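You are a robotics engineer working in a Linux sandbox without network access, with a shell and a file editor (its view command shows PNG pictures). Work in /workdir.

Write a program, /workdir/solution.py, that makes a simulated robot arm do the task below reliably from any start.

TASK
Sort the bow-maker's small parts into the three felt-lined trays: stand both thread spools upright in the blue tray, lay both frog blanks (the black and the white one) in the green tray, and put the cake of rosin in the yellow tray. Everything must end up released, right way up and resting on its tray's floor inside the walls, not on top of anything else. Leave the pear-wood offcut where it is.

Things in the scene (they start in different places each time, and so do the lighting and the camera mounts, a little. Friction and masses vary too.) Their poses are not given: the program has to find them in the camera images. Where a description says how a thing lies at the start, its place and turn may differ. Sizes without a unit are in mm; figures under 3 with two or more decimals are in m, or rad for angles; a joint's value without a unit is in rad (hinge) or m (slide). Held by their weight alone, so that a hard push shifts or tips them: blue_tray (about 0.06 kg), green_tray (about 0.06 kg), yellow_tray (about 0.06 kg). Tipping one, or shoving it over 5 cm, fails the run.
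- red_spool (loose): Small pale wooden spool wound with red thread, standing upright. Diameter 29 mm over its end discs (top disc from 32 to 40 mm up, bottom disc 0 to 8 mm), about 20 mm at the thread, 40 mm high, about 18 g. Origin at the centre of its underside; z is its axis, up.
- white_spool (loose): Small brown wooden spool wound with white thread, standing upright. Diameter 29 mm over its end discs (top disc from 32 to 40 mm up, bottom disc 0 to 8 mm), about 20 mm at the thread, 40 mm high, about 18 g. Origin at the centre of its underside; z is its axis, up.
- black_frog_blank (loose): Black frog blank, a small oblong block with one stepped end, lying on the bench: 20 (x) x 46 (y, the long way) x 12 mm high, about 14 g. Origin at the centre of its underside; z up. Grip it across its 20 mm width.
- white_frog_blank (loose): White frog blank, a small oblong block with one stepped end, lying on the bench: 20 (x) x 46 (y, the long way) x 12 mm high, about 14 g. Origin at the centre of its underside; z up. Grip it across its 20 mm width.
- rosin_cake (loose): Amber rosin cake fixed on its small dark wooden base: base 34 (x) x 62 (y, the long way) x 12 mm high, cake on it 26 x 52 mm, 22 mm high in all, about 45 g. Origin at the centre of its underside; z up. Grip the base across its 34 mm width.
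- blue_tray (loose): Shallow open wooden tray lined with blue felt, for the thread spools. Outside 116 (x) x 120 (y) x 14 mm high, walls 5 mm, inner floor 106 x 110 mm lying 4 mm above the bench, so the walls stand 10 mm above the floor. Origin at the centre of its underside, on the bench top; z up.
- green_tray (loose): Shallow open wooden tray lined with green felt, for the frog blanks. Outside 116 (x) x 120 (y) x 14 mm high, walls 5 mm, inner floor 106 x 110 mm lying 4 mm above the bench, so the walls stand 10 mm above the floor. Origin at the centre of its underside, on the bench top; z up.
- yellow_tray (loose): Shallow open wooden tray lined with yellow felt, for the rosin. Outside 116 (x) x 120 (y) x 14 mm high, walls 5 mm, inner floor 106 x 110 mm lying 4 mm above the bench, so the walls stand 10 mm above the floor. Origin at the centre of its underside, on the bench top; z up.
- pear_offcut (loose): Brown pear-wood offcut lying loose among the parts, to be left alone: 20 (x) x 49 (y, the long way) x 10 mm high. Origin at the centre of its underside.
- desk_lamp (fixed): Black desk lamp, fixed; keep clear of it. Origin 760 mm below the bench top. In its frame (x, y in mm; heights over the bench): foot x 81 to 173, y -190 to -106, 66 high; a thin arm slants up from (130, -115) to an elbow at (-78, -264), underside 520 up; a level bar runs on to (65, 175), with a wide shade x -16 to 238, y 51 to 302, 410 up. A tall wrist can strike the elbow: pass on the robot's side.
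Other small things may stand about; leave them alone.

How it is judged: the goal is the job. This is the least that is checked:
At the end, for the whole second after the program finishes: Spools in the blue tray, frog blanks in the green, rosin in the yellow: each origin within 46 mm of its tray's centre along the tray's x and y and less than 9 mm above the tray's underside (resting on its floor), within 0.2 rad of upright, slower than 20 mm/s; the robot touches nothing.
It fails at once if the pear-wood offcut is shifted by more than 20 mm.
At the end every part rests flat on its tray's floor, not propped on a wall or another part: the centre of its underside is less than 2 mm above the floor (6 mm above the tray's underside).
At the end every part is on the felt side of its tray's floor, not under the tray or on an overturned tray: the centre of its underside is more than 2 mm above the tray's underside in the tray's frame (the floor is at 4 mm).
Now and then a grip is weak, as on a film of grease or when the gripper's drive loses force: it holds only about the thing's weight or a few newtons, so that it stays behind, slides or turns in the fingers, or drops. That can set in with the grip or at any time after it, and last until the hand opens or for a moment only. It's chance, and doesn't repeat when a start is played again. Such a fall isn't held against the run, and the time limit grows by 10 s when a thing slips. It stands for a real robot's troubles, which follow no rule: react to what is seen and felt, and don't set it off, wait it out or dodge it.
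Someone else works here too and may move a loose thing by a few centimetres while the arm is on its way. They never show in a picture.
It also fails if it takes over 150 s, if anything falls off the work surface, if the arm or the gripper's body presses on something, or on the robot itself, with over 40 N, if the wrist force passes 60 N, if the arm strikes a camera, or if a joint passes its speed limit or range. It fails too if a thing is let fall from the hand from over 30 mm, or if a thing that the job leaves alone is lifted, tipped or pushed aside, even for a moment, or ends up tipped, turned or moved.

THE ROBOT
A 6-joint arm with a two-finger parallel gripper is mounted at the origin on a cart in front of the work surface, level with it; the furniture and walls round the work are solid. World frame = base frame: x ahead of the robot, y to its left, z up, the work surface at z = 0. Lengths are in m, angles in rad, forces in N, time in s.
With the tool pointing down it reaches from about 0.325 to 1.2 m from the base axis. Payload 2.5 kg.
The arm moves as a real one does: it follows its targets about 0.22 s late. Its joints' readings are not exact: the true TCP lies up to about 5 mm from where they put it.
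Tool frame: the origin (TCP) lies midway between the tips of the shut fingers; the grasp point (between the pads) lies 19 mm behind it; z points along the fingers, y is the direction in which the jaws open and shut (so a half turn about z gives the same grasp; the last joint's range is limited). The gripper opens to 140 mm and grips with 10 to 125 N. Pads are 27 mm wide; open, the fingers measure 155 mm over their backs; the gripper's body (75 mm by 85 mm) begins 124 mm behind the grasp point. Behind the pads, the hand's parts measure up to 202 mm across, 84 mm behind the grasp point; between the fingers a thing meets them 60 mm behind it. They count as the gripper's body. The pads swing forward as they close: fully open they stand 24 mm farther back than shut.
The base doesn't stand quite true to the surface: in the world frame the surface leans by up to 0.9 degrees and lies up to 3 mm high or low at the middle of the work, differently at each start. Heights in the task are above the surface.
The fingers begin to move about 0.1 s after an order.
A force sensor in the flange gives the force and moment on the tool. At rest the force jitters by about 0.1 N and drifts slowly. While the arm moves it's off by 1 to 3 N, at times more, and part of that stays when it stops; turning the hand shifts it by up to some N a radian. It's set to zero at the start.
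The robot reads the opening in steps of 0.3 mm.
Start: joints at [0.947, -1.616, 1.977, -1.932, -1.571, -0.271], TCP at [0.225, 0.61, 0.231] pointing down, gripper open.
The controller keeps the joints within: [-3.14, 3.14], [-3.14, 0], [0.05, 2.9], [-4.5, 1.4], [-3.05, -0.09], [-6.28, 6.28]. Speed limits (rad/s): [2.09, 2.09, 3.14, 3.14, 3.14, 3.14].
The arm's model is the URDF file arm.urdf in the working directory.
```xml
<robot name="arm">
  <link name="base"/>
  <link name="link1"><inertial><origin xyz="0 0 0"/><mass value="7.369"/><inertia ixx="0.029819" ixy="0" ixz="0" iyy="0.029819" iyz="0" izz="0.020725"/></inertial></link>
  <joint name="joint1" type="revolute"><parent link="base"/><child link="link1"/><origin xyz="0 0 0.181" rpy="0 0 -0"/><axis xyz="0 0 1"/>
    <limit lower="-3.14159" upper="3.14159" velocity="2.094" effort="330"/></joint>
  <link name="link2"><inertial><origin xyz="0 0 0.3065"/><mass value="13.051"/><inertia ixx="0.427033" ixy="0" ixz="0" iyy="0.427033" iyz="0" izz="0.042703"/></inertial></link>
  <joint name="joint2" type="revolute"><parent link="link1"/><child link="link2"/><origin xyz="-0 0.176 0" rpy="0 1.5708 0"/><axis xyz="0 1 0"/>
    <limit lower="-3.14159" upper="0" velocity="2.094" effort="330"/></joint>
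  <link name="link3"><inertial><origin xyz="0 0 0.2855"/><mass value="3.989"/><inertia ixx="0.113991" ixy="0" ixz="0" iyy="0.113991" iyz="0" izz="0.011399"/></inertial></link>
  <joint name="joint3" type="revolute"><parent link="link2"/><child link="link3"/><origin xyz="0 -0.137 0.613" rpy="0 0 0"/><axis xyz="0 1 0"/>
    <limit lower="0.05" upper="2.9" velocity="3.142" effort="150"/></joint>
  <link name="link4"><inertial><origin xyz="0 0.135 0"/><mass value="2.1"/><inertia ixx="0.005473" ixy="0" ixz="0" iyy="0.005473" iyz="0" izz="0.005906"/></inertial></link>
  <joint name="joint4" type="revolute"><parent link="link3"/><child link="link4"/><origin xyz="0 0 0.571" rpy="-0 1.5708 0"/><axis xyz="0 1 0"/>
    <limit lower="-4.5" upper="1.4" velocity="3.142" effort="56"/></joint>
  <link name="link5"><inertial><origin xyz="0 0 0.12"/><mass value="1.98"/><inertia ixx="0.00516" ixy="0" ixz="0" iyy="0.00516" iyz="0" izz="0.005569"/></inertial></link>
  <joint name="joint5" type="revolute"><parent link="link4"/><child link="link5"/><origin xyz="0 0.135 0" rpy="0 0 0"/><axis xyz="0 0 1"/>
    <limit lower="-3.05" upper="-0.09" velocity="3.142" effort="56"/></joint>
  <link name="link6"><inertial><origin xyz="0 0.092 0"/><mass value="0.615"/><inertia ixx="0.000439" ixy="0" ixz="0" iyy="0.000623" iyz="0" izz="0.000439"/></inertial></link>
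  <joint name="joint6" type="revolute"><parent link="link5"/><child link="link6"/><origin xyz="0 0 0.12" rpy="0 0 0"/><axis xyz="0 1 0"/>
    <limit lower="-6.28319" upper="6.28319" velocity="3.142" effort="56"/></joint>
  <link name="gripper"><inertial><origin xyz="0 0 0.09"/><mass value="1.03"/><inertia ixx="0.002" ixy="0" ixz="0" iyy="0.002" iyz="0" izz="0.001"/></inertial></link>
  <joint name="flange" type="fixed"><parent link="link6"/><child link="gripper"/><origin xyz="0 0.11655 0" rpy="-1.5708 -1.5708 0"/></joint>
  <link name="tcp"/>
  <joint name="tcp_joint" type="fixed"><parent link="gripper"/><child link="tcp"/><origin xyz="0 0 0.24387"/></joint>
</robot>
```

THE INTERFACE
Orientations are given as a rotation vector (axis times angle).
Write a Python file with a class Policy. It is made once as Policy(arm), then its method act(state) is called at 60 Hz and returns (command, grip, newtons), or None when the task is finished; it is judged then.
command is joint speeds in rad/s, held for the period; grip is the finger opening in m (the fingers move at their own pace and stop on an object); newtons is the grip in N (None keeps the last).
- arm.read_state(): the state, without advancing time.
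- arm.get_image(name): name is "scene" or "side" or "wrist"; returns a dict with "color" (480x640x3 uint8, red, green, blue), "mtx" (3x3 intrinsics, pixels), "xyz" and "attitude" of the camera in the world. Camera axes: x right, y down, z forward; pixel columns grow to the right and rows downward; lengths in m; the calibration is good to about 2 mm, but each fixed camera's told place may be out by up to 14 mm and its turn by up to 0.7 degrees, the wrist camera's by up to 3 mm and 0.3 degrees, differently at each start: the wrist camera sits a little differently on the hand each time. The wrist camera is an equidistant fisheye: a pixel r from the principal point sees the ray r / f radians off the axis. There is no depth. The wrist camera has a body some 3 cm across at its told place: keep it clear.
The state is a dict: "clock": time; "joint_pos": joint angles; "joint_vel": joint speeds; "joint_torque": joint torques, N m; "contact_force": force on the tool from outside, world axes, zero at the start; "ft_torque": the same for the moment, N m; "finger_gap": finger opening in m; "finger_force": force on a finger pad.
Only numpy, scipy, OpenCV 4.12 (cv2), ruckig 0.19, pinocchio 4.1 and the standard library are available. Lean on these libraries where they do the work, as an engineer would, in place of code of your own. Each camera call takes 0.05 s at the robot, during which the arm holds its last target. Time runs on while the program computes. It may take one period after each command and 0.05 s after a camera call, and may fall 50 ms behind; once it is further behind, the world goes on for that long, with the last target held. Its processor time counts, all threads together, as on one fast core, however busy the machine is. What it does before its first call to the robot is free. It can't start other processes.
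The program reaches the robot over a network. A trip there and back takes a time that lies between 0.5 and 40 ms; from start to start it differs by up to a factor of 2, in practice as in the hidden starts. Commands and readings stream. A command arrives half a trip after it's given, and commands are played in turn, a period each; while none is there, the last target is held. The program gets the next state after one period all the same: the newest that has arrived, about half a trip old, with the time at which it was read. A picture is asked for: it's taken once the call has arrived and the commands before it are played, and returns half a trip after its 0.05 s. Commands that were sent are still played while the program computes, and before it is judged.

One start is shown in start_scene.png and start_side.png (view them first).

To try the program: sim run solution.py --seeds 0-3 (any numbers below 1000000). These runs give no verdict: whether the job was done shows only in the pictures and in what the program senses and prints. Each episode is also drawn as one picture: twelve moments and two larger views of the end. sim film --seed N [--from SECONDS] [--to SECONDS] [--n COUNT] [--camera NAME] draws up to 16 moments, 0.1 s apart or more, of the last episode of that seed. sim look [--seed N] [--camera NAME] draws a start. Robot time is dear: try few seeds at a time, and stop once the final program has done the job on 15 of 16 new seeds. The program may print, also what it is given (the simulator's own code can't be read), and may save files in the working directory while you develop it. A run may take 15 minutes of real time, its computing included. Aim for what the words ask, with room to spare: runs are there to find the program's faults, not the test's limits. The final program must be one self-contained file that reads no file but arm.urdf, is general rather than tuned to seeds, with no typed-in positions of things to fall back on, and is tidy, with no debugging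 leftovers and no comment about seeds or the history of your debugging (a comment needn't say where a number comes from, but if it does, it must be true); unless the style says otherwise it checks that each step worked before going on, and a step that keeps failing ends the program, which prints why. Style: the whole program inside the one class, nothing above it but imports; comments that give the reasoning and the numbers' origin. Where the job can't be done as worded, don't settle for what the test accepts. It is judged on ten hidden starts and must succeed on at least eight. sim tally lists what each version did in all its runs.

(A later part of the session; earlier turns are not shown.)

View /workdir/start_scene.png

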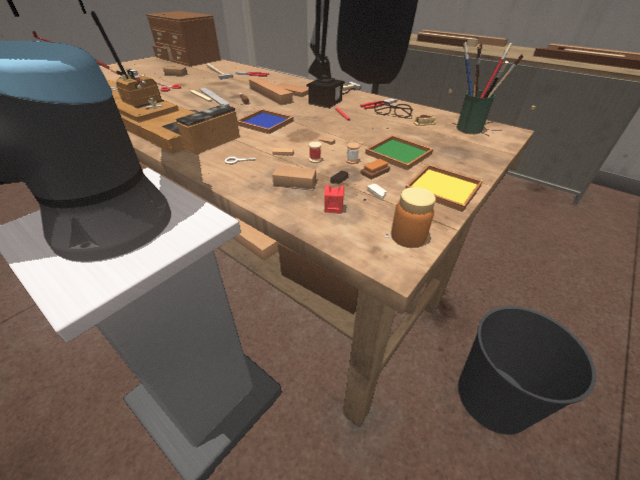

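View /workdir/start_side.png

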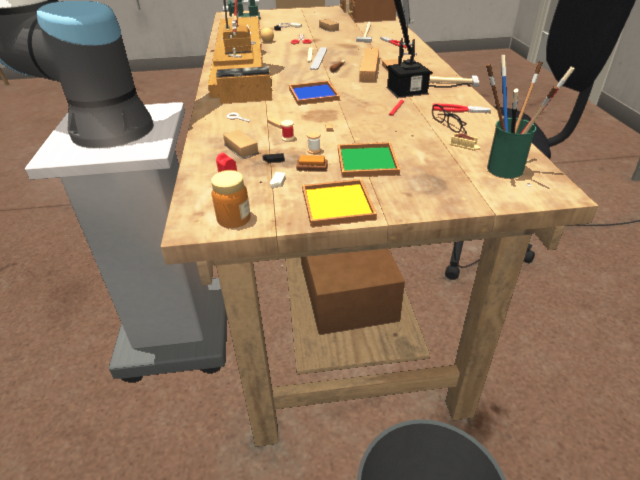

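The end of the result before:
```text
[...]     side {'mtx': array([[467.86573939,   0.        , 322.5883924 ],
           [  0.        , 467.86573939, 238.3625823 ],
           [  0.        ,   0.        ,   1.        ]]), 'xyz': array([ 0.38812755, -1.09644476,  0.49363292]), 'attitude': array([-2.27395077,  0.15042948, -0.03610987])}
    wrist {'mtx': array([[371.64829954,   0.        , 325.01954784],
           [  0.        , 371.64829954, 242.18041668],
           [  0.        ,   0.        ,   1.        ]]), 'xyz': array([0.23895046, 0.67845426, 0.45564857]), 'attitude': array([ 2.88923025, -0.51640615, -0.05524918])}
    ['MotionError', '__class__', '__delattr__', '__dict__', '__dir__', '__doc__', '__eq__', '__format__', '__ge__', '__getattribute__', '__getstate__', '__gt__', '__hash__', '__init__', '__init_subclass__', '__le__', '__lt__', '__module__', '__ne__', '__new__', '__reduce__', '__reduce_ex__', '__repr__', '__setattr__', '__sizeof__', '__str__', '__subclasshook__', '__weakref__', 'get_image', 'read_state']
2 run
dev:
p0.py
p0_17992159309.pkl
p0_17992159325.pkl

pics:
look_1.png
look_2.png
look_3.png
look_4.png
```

```bash
cd /workdir; cat > dev/common.py <<'E'
import numpy as np, pickle, cv2, glob, pinocchio as pin
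from scipy.spatial.transform import Rotation as Rot
model=pin.buildModelFromUrdf('/workdir/arm.urdf'); data=model.createData(); fid=model.getFrameId('tcp')
def fk(q):
    pin.framesForwardKinematics(model,data,np.array(q)); return data.oMf[fid].translation.copy(), data.oMf[fid].rotation.copy()
def proj(im,P,fish):
    R=Rot.from_rotvec(im['attitude']).as_matrix(); c=(P-im['xyz'])@R; K=im['mtx']
    r=np.hypot(c[...,0],c[...,1])
    s=np.arctan2(r,c[...,2])/np.maximum(r,1e-9) if fish else 1/c[...,2]
    return np.stack([K[0,0]*c[...,0]*s+K[0,2],K[1,1]*c[...,1]*s+K[1,2]],-1)
def ortho(im,fish,x0,x1,y0,y1,res,z=0):
    X,Y=np.meshgrid(np.arange(x1,x0,-res),np.arange(y1,y0,-res),indexing='ij')
    uv=proj(im,np.stack([X,Y,X*0+z],-1),fish).astype(np.float32)
    return cv2.remap(im['color'],uv[...,0],uv[...,1],cv2.INTER_CUBIC)
def ray(im,u,v,fish):
    K=im['mtx']; x=(u-K[0,2])/K[0,0]; y=(v-K[1,2])/K[1,1]
    if fish:
        r=np.hypot(x,y); d=np.array([x*np.sin(r)/r,y*np.sin(r)/r,np.cos(r)])
    else: d=np.array([x,y,1])
    return Rot.from_rotvec(im['attitude']).apply(d)
def onz(im,u,v,fish,z=0):
    d=ray(im,u,v,fish); return im['xyz']+d*(z-im['xyz'][2])/d[2]
def save(n,a): cv2.imwrite(n,a[...,::-1])
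E
cat > dev/a.py <<'E'
from common import *
out=[]
for f in sorted(glob.glob('p0_*.pkl')):
    st,d=pickle.load(open(f,'rb'))
    p,R=fk(st['joint_pos']); w=d['wrist']
    print(p,R,R.T@(w['xyz']-p),R.T@Rot.from_rotvec(w['attitude']).as_matrix())
    row=[]
    for n in('scene','side'):
        o=ortho(d[n],0,0.1,1.1,-0.7,0.5,0.0015).copy()
        for x in np.arange(.2,1.1,.1): cv2.putText(o,'%.1f'%x,(0,int((1.1-x)/.0015)),0,.4,(0,255,255)); cv2.line(o,(0,int((1.1-x)/.0015)),(10,int((1.1-x)/.0015)),(0,255,255))
        for y in np.arange(-.6,.5,.1): cv2.putText(o,'|%.1f'%y,(int((.5-y)/.0015),10),0,.4,(0,255,255))
        row.append(o)
    out.append(np.hstack(row))
save('o.png',np.vstack(out))
E
cd dev; python3 a.py
```

View /workdir/dev/o.png

```text
[0.22460161 0.60997678 0.2312056 ] [[ 3.45520935e-01  9.38411042e-01  3.90042842e-06]
 [ 9.38411042e-01 -3.45520935e-01 -6.02176263e-06]
 [-4.30320887e-06  5.74085015e-06 -1.00000000e+00]] [ 0.06921689 -0.01019399 -0.22444333] [[-1.01035384e-03 -9.78145402e-01 -2.07919579e-01]
 [ 9.99999266e-01 -8.49096660e-04 -8.64820451e-04]
 [ 6.69376328e-04 -2.07920300e-01  9.78145542e-01]]
[0.22460163 0.60997213 0.23120389] [[ 3.45515309e-01  9.38413113e-01  1.61099547e-06]
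 [ 9.38413113e-01 -3.45515309e-01 -1.11650858e-05]
 [-9.92083935e-06  5.36948735e-06 -1.00000000e+00]] [ 0.06922022 -0.01019695 -0.22444686] [[-1.01607102e-03 -9.78146545e-01 -2.07914173e-01]
 [ 9.99999260e-01 -8.54760805e-04 -8.65688657e-04]
 [ 6.69053484e-04 -2.07914899e-01  9.78146690e-01]]
```

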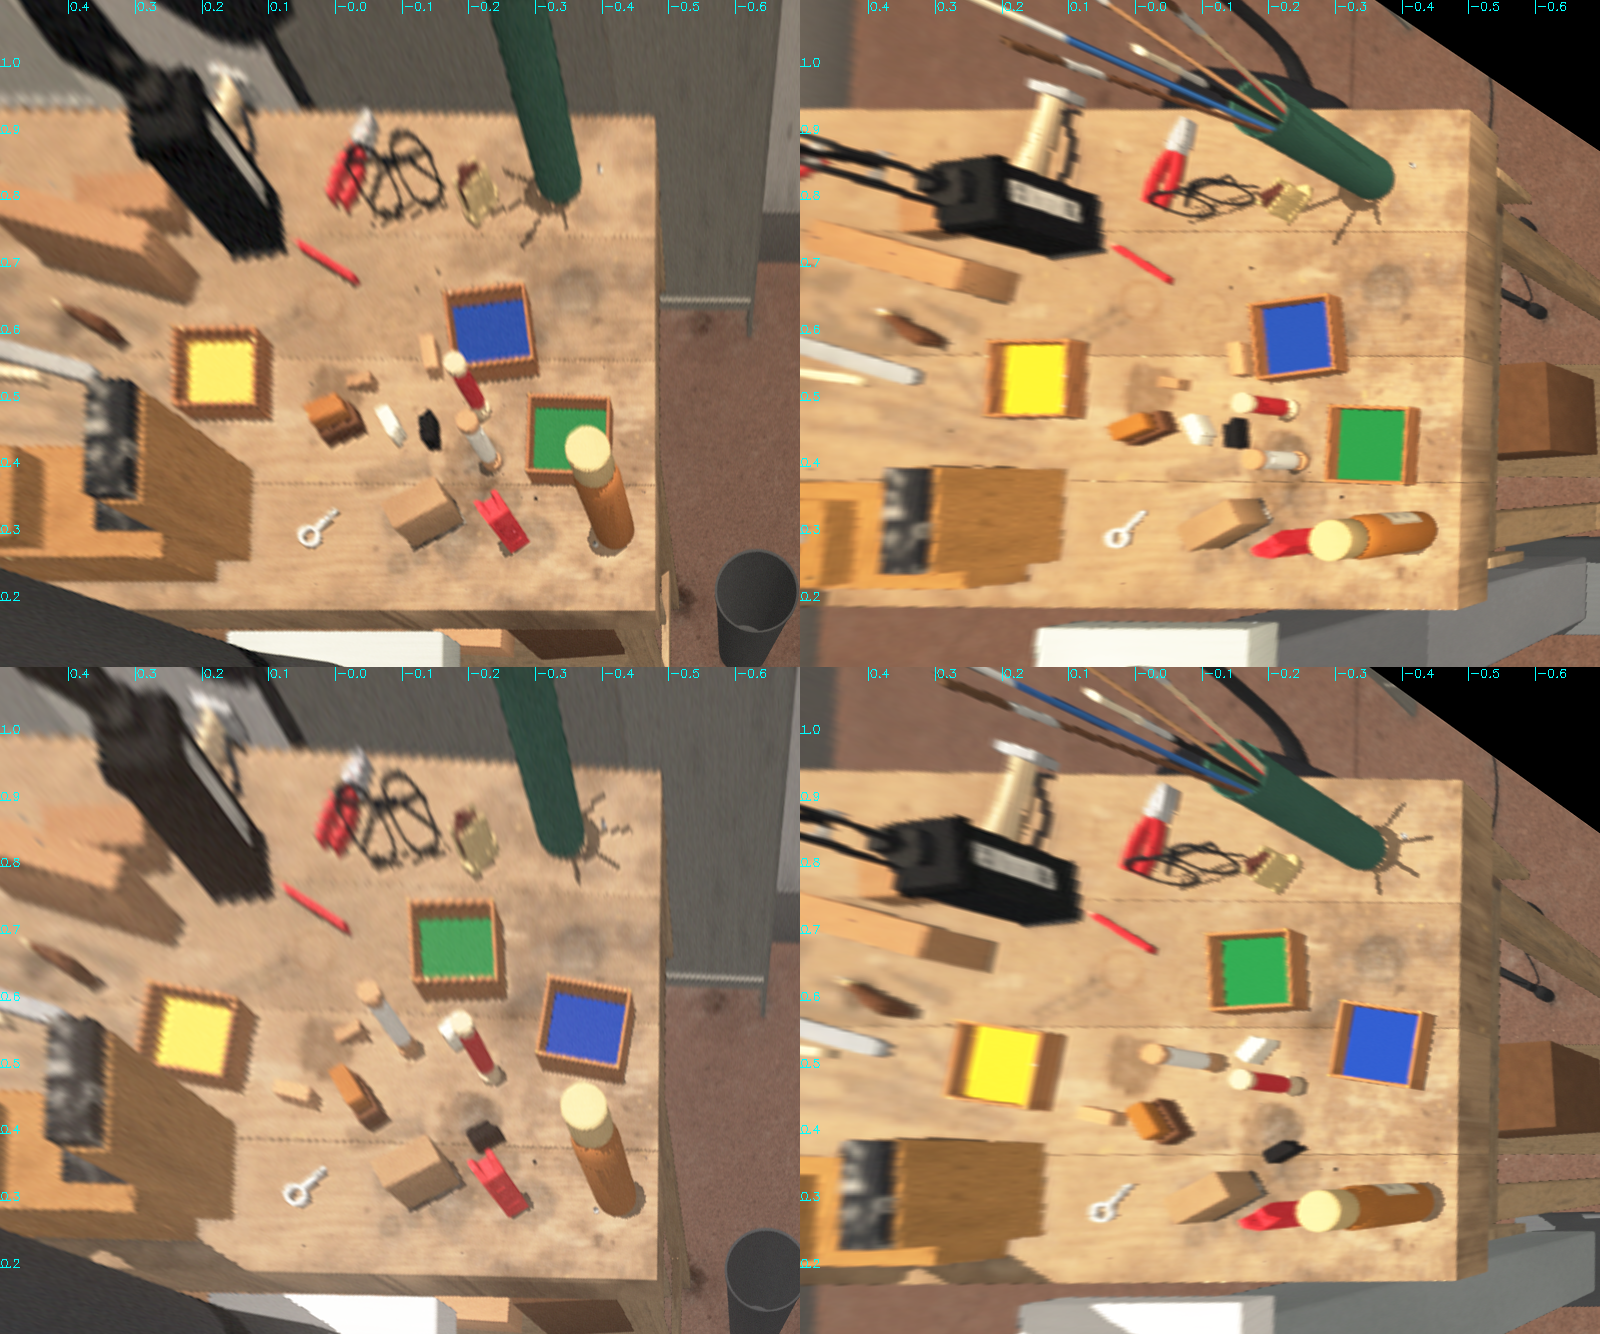

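```bash
cd /workdir/dev; cat > b.py <<'E'
from common import *
f=sorted(glob.glob('p0_*.pkl'))[0]
st,d=pickle.load(open(f,'rb'))
o=np.array([0.755-0.127,0.115+0.148,0])
pts=o+np.array([[.127,-.148,0],[.13,-.115,.066],[-.078,-.264,.52],[.065,.175,.52]])
out=[]
for n in('scene','side'):
    im=cv2.resize(d[n]['color'][:260],None,fx=2.5,fy=2.5,interpolation=cv2.INTER_CUBIC)
    uv=(proj(d[n],pts,0)+.5)*2.5
    cv2.polylines(im,[uv.astype(np.int32)],0,(0,255,0))
    for z in (0,.1,.2,.231):
        cv2.circle(im,tuple(((proj(d[n],np.array([.225,.61,z]),0)+.5)*2.5).astype(int)),4,(0,255,255))
    out.append(im)
save('o.png',np.vstack(out))
E
python3 b.py
```

View /workdir/dev/o.png

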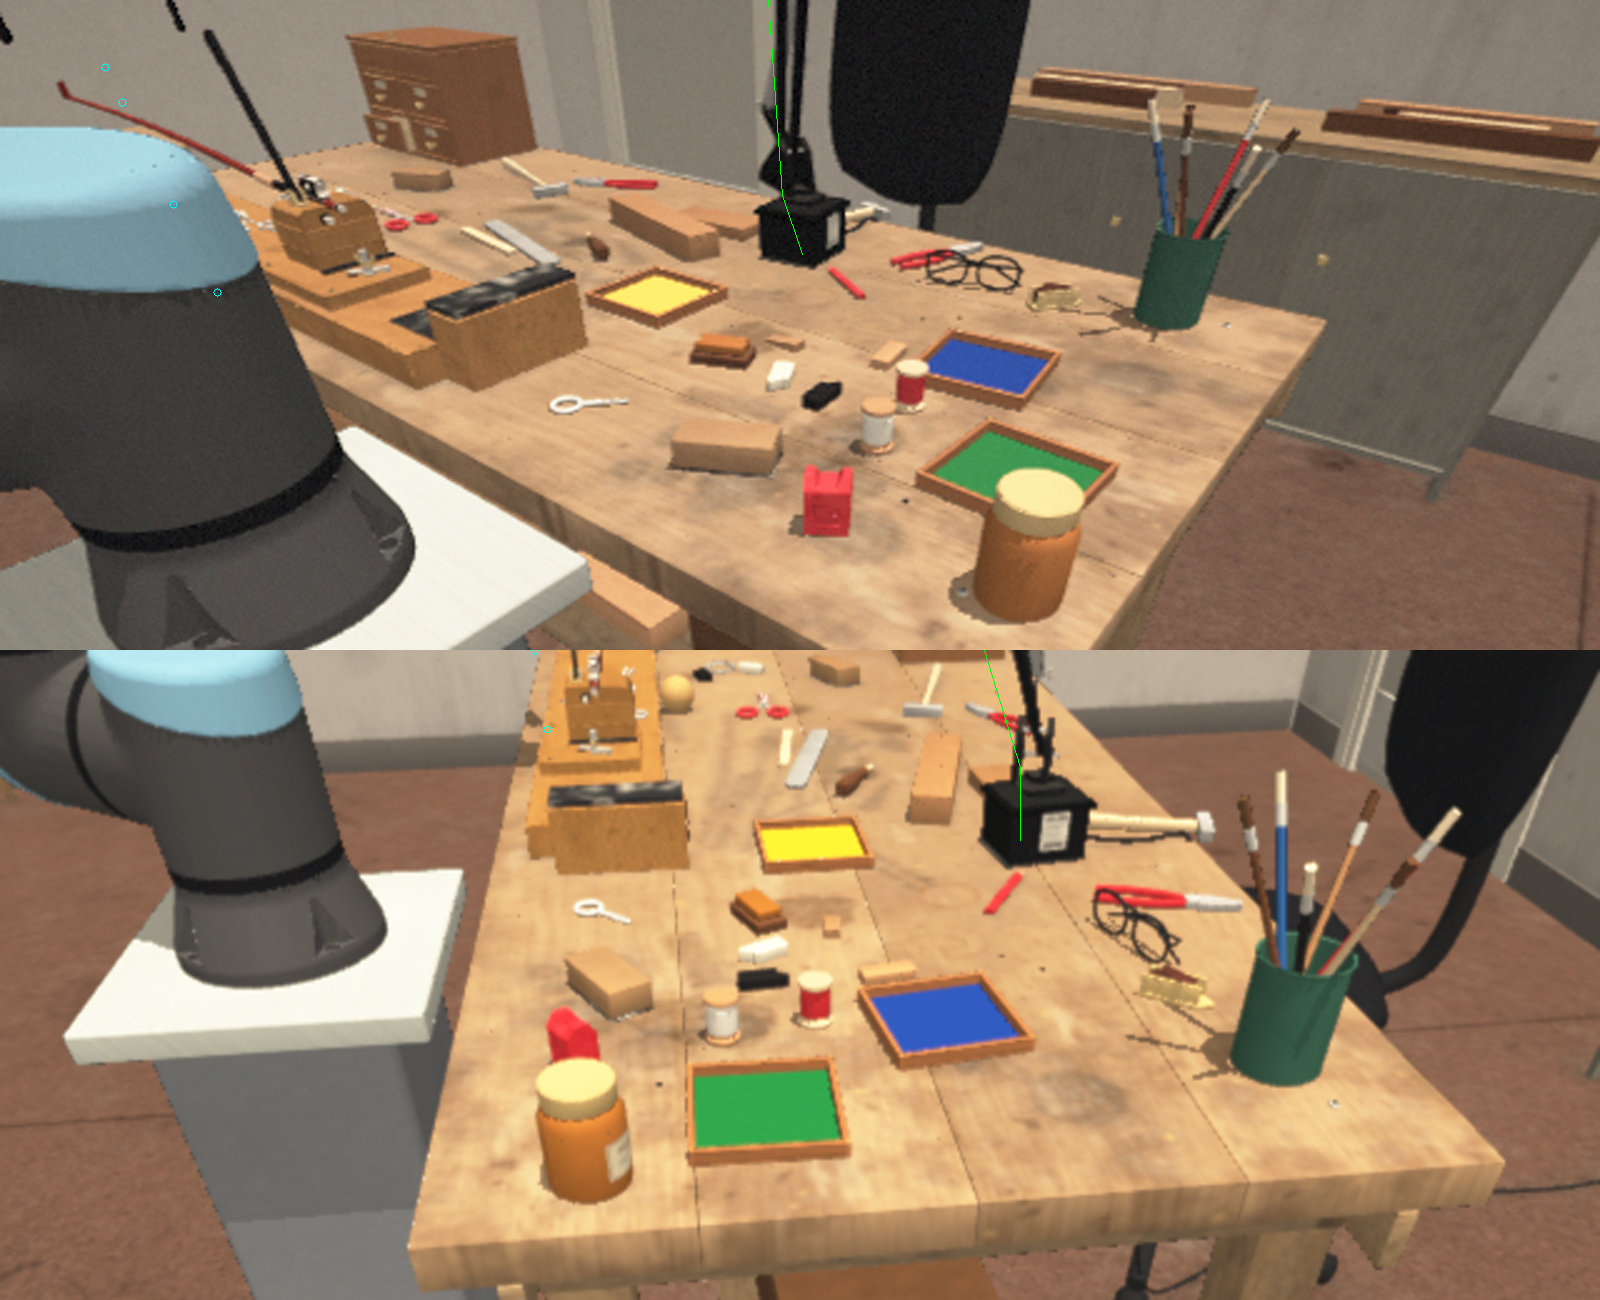

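```bash
cd /workdir; cat > dev/p1.py <<'E'
import numpy as np, pickle, time, pinocchio as pin
from scipy.spatial.transform import Rotation as Rot
class Policy:
    def __init__(s, arm):
        s.arm=arm; s.m=pin.buildModelFromUrdf('arm.urdf'); s.d=s.m.createData(); s.f=s.m.getFrameId('tcp')
        s.g=s.main(); s.grip=.14; s.shots=[]; s.log=[]; s.q=None
    def fk(s,q):
        pin.framesForwardKinematics(s.m,s.d,q); return s.d.oMf[s.f].translation.copy(), s.d.oMf[s.f].rotation.copy()
    def ik(s,p,R,q):
        for _ in range(4):
            a,B=s.fk(q); e=np.r_[p-a,pin.log3(R@B.T)]
            q=q+np.linalg.solve(pin.computeFrameJacobian(s.m,s.d,q,s.f,pin.LOCAL_WORLD_ALIGNED),e)
        return q
    def down(s,y): return np.array([[np.cos(y),np.sin(y),0],[np.sin(y),-np.cos(y),0],[0,0,-1.]])
    def move(s,p,y,T):
        a,A=s.fk(s.q); w=pin.log3(s.down(y)@A.T); n=int(T*60); p=np.array(p)
        for i in range(1,n+1):
            t=i/n; t=t**3*(10-15*t+6*t*t)
            yield s.ik(a+(p-a)*t,pin.exp3(w*t)@A,s.q)
    def wait(s,T):
        for i in range(int(T*60)): yield s.q
    def shot(s,names=('wrist',)):
        yield from s.wait(.5)
        for n in names: s.shots.append((n,s.st,s.arm.get_image(n)))
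    def main(s):
        yield from s.shot(('scene','side','wrist'))
        yield from s.move((.2,.58,.30),1.2,.8)
        yield from s.move((.3,.25,.30),.6,1.6)
        yield from s.shot()
        yield from s.move((.39,.05,.2),.2,1.4)
        yield from s.shot()
        s.grip=.06
        yield from s.move((.41,-.2,.2),0,1.4)
        yield from s.shot(('scene','side','wrist'))
        yield from s.move((.41,-.2,.075),0,1)
        yield from s.shot()
        yield from s.move((.47,-.1,.075),0,1)
        yield from s.shot()
        s.grip=.04
        yield from s.move((.47,-.1,.075),1.5,1.6)
        yield from s.shot()
        s.grip=.02
        yield from s.move((.47,-.1,.075),-1.5,2.6)
        yield from s.shot()
        s.grip=0
        yield from s.move((.47,.0,.075),0,1.6)
        yield from s.shot()
        yield from s.move((.50,.17,.075),0,1.6)
        yield from s.shot()
        pickle.dump((s.shots,s.log),open('dev/p1_%d.pkl'%int(time.time()*10),'wb'))
    def act(s, st):
        s.st=st
        if s.q is None: s.q=st['joint_pos'].copy()
        s.log.append((st,s.q.copy(),s.grip))
        q=next(s.g,None)
        if q is None: return None
        v=(q-s.q)*60; s.q=q
        return v,s.grip,20
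E
sim run dev/p1.py --seeds 3; ls dev pics
```

```text
seed 3: ran (22.2 s)
  peaks (forces smoothed over 0.04 s; joint_speed as a share of its limit): {'wrist_N': 1.15, 'joint_speed': 0.67}; upsets: ['red_spool was moved 25 mm at 6.5 s']
seed 3 drawn, picture: /workdir/pics/film_3_3.png
1 run
dev:
a.py
b.py
common.py
o.png
p0.py
p0_17992159309.pkl
p0_17992159325.pkl
p1.py
p1_17992161388.pkl

pics:
film_3_3.png
look_1.png
look_2.png
look_3.png
look_4.png
```

```bash
cd /workdir/dev; cat > c.py <<'E'
from common import *
import sys
shots,log=pickle.load(open(sorted(glob.glob('p1_*.pkl'))[-1],'rb'))
w=[im['color'] for n,st,im in shots if n=='wrist'][1:]
save('o.png',np.vstack([np.hstack(w[i:i+3]) for i in (0,3,6)]))
E
python3 c.py
```

View /workdir/dev/o.png

View /workdir/pics/film_3_3.png

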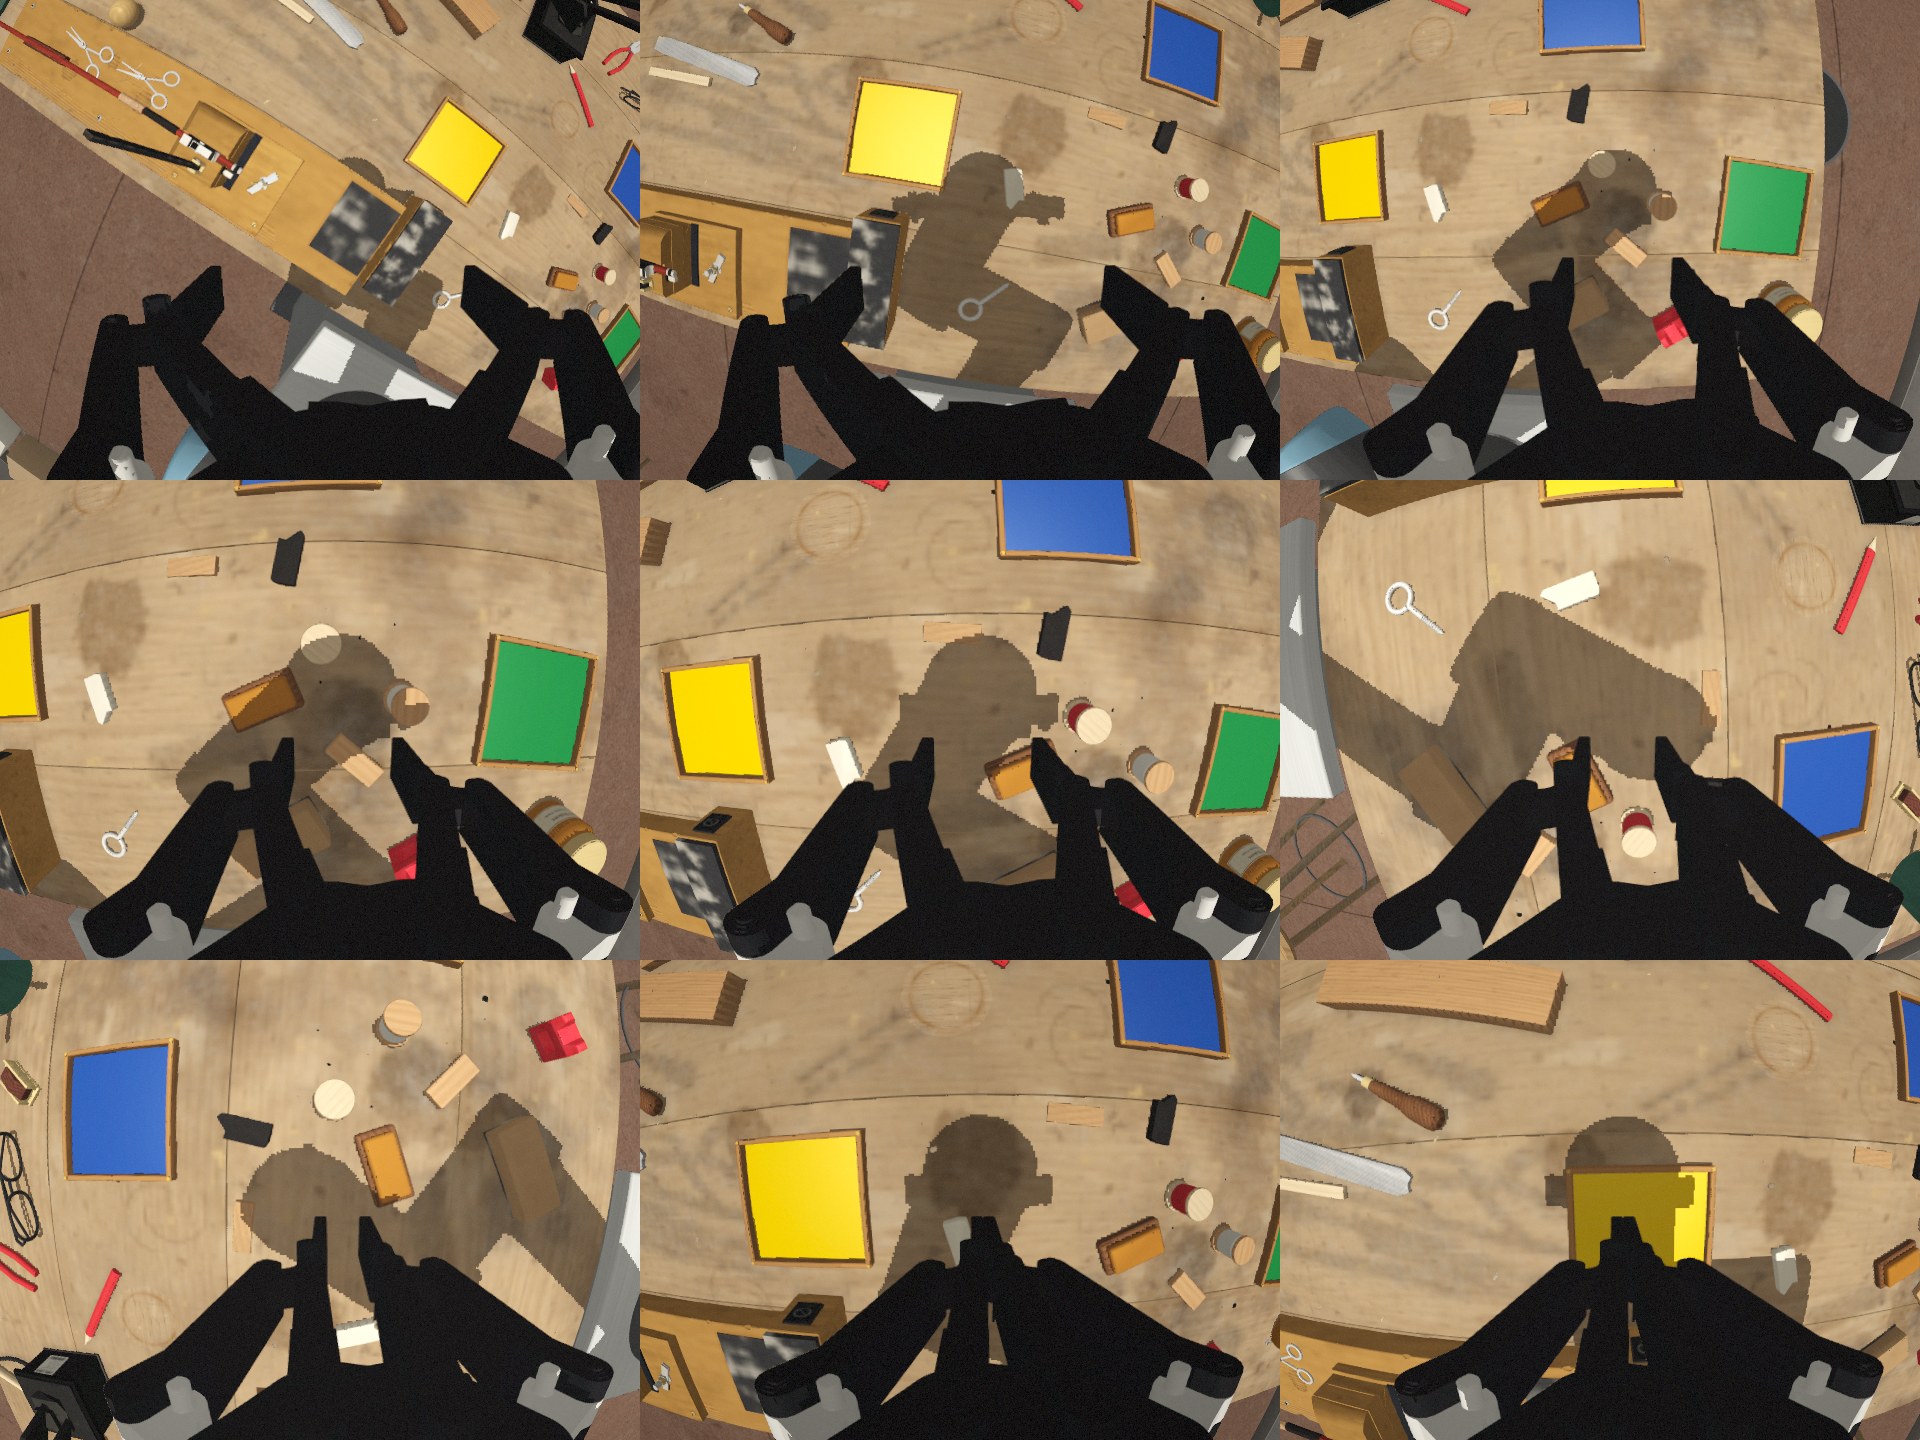

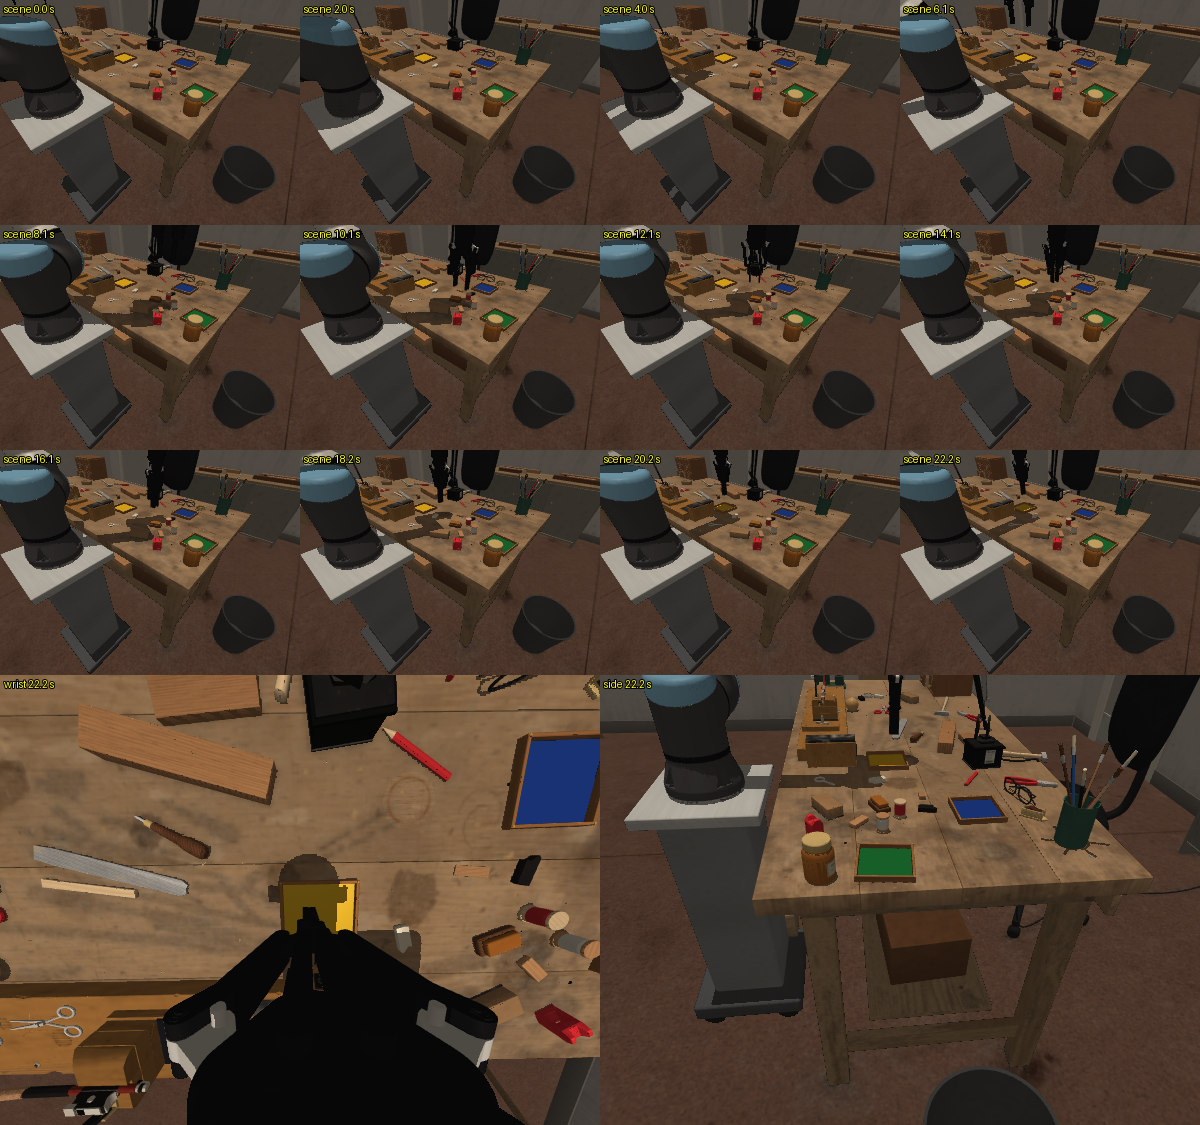

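```bash
cd /workdir/dev; cat > c.py <<'E'
from common import *
shots,log=pickle.load(open(sorted(glob.glob('p1_*.pkl'))[-1],'rb'))
w=[im for n,st,im in shots if n=='wrist'][1:]
o=[ortho(w[i],1,.35,.6,-.3,.05,.0005,.01) for i in (1,2,3,4,6,7)]
save('o.png',np.vstack([np.hstack(o[i:i+2]) for i in (0,2,4)]))
def chroma(a):
    a=cv2.GaussianBlur(a.astype(np.float32),(0,0),1.2)+2; l=np.log(a)
    u=l[...,0]-l[...,1]; v=l[...,1]-l[...,2]
    u-=np.median(u); v-=np.median(v)
    return np.clip(np.stack([128+u*700,128+v*0,128-v*500],-1),0,255).astype(np.uint8)
o=[chroma(a) for a in o]
save('o2.png',np.vstack([np.hstack(o[i:i+2]) for i in (0,2,4)]))
t=np.array([l[0]['clock'] for l in log]); q=np.array([l[0]['joint_pos'] for l in log]); qc=np.array([l[1] for l in log]); g=np.array([l[0]['finger_gap'] for l in log])
print(np.unique(np.round(np.diff(t),3),return_counts=True))
for i in range(395,520,4): print(round(t[i],3),np.round((fk(qc[i])[0])*1e3,1),np.round((fk(q[i])[0])*1e3,1),log[i][2],round(g[i],4),np.round(log[i][0]['contact_force'],2))
E
python3 c.py
```

View /workdir/dev/o.png

View /workdir/dev/o2.png

```text
(array([0.   , 0.017, 0.108, 0.117, 0.292]), array([   1, 1166,    5,    2,    2]))
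7.025 [ 409.9 -198.7  200. ] [ 408.3 -165.1  200.2] 0.06 0.0601 [ 1.74 -3.27 -0.87]
7.092 [ 410.  -199.9  200. ] [ 408.9 -176.7  200.2] 0.06 0.0601 [ 1.7  -1.77 -0.  ]
7.158 [ 410. -200.  200.] [ 409.3 -185.4  200.1] 0.06 0.0601 [ 0.18 -2.31 -0.9 ]
7.225 [ 410. -200.  200.] [ 409.6 -191.4  200.1] 0.06 0.0601 [ 1.08 -1.52 -0.67]
7.292 [ 410. -200.  200.] [ 409.8 -195.1  200. ] 0.06 0.0601 [-0.28 -2.02 -0.67]
7.358 [ 410. -200.  200.] [ 409.9 -197.3  200. ] 0.06 0.0601 [-0.07 -1.35 -0.71]
7.425 [ 410. -200.  200.] [ 409.9 -198.5  200. ] 0.06 0.0601 [ 0.01 -0.92 -0.35]
7.492 [ 410. -200.  200.] [ 410.  -199.2  200. ] 0.06 0.0601 [ 0.16 -1.32 -0.41]
7.558 [ 410. -200.  200.] [ 410.  -199.6  200. ] 0.06 0.0601 [ 0.21 -1.17 -0.6 ]
7.625 [ 410. -200.  200.] [ 410.  -199.8  200. ] 0.06 0.0601 [ 0.31 -1.17 -0.66]
7.967 [ 410.  -200.   199.9] [ 410. -200.  200.] 0.06 0.0601 [ 0.37 -1.   -0.32]
8.033 [ 410.  -200.   198.3] [ 410. -200.  200.] 0.06 0.0601 [ 0.15 -1.21 -0.4 ]
8.1 [ 410.  -200.   194.3] [ 410. -200.  200.] 0.06 0.0601 [ 0.33 -1.05 -0.42]
8.167 [ 410.  -200.   187.1] [ 410.  -200.   199.6] 0.06 0.0601 [ 0.16 -1.14 -0.27]
8.233 [ 410.  -200.   176.8] [ 410.1 -200.1  198.1] 0.06 0.0601 [-0.11 -0.92  0.52]
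8.3 [ 410.  -200.   163.9] [ 410.2 -200.2  194.9] 0.06 0.0601 [-0.51 -0.96  1.99]
8.367 [ 410.  -200.   149.1] [ 410.2 -200.2  189.4] 0.06 0.0601 [-0.09 -1.99  1.83]
8.433 [ 410.  -200.   133.6] [ 410.3 -200.4  181.3] 0.06 0.0601 [ 0.56 -2.26  1.96]
8.5 [ 410.  -200.   118.3] [ 410.4 -200.5  170.7] 0.06 0.0601 [ 0.68 -1.66  1.44]
8.567 [ 410.  -200.   104.4] [ 410.5 -200.6  158.2] 0.06 0.0601 [ 1.39 -1.27  0.17]
8.633 [ 410.  -200.    92.7] [ 410.6 -200.6  144.4] 0.06 0.0601 [ 0.09 -0.96  0.42]
8.7 [ 410.  -200.    83.9] [ 410.6 -200.6  130.2] 0.06 0.0601 [ 0.31 -1.13 -0.1 ]
8.767 [ 410.  -200.    78.3] [ 410.5 -200.6  116.6] 0.06 0.0601 [-0.67 -0.33 -0.61]
8.833 [ 410.  -200.    75.6] [ 410.4 -200.5  104.4] 0.06 0.0601 [-0.83 -0.64 -0.23]
8.9 [ 410. -200.   75.] [ 410.2 -200.3   94.4] 0.06 0.0601 [ 0.7  -2.32 -1.58]
8.967 [ 410. -200.   75.] [ 410.1 -200.1   86.8] 0.06 0.0601 [ 1.5  -1.75 -1.69]
9.033 [ 410. -200.   75.] [ 410.  -200.    81.8] 0.06 0.0601 [ 0.88 -0.47 -1.19]
9.1 [ 410. -200.   75.] [ 409.9 -200.    78.8] 0.06 0.0601 [ 0.9  -1.03 -0.56]
9.167 [ 410. -200.   75.] [ 409.9 -200.    77.1] 0.06 0.0601 [ 0.41 -1.3   0.25]
9.233 [ 410. -200.   75.] [ 410.  -200.    76.1] 0.06 0.0601 [ 0.09 -1.35 -0.36]
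9.3 [ 410. -200.   75.] [ 410.  -200.    75.6] 0.06 0.0601 [-0.12 -1.47  0.38]
9.367 [ 410. -200.   75.] [ 410.  -200.    75.3] 0.06 0.0601 [-0.29 -1.28  0.05]
```

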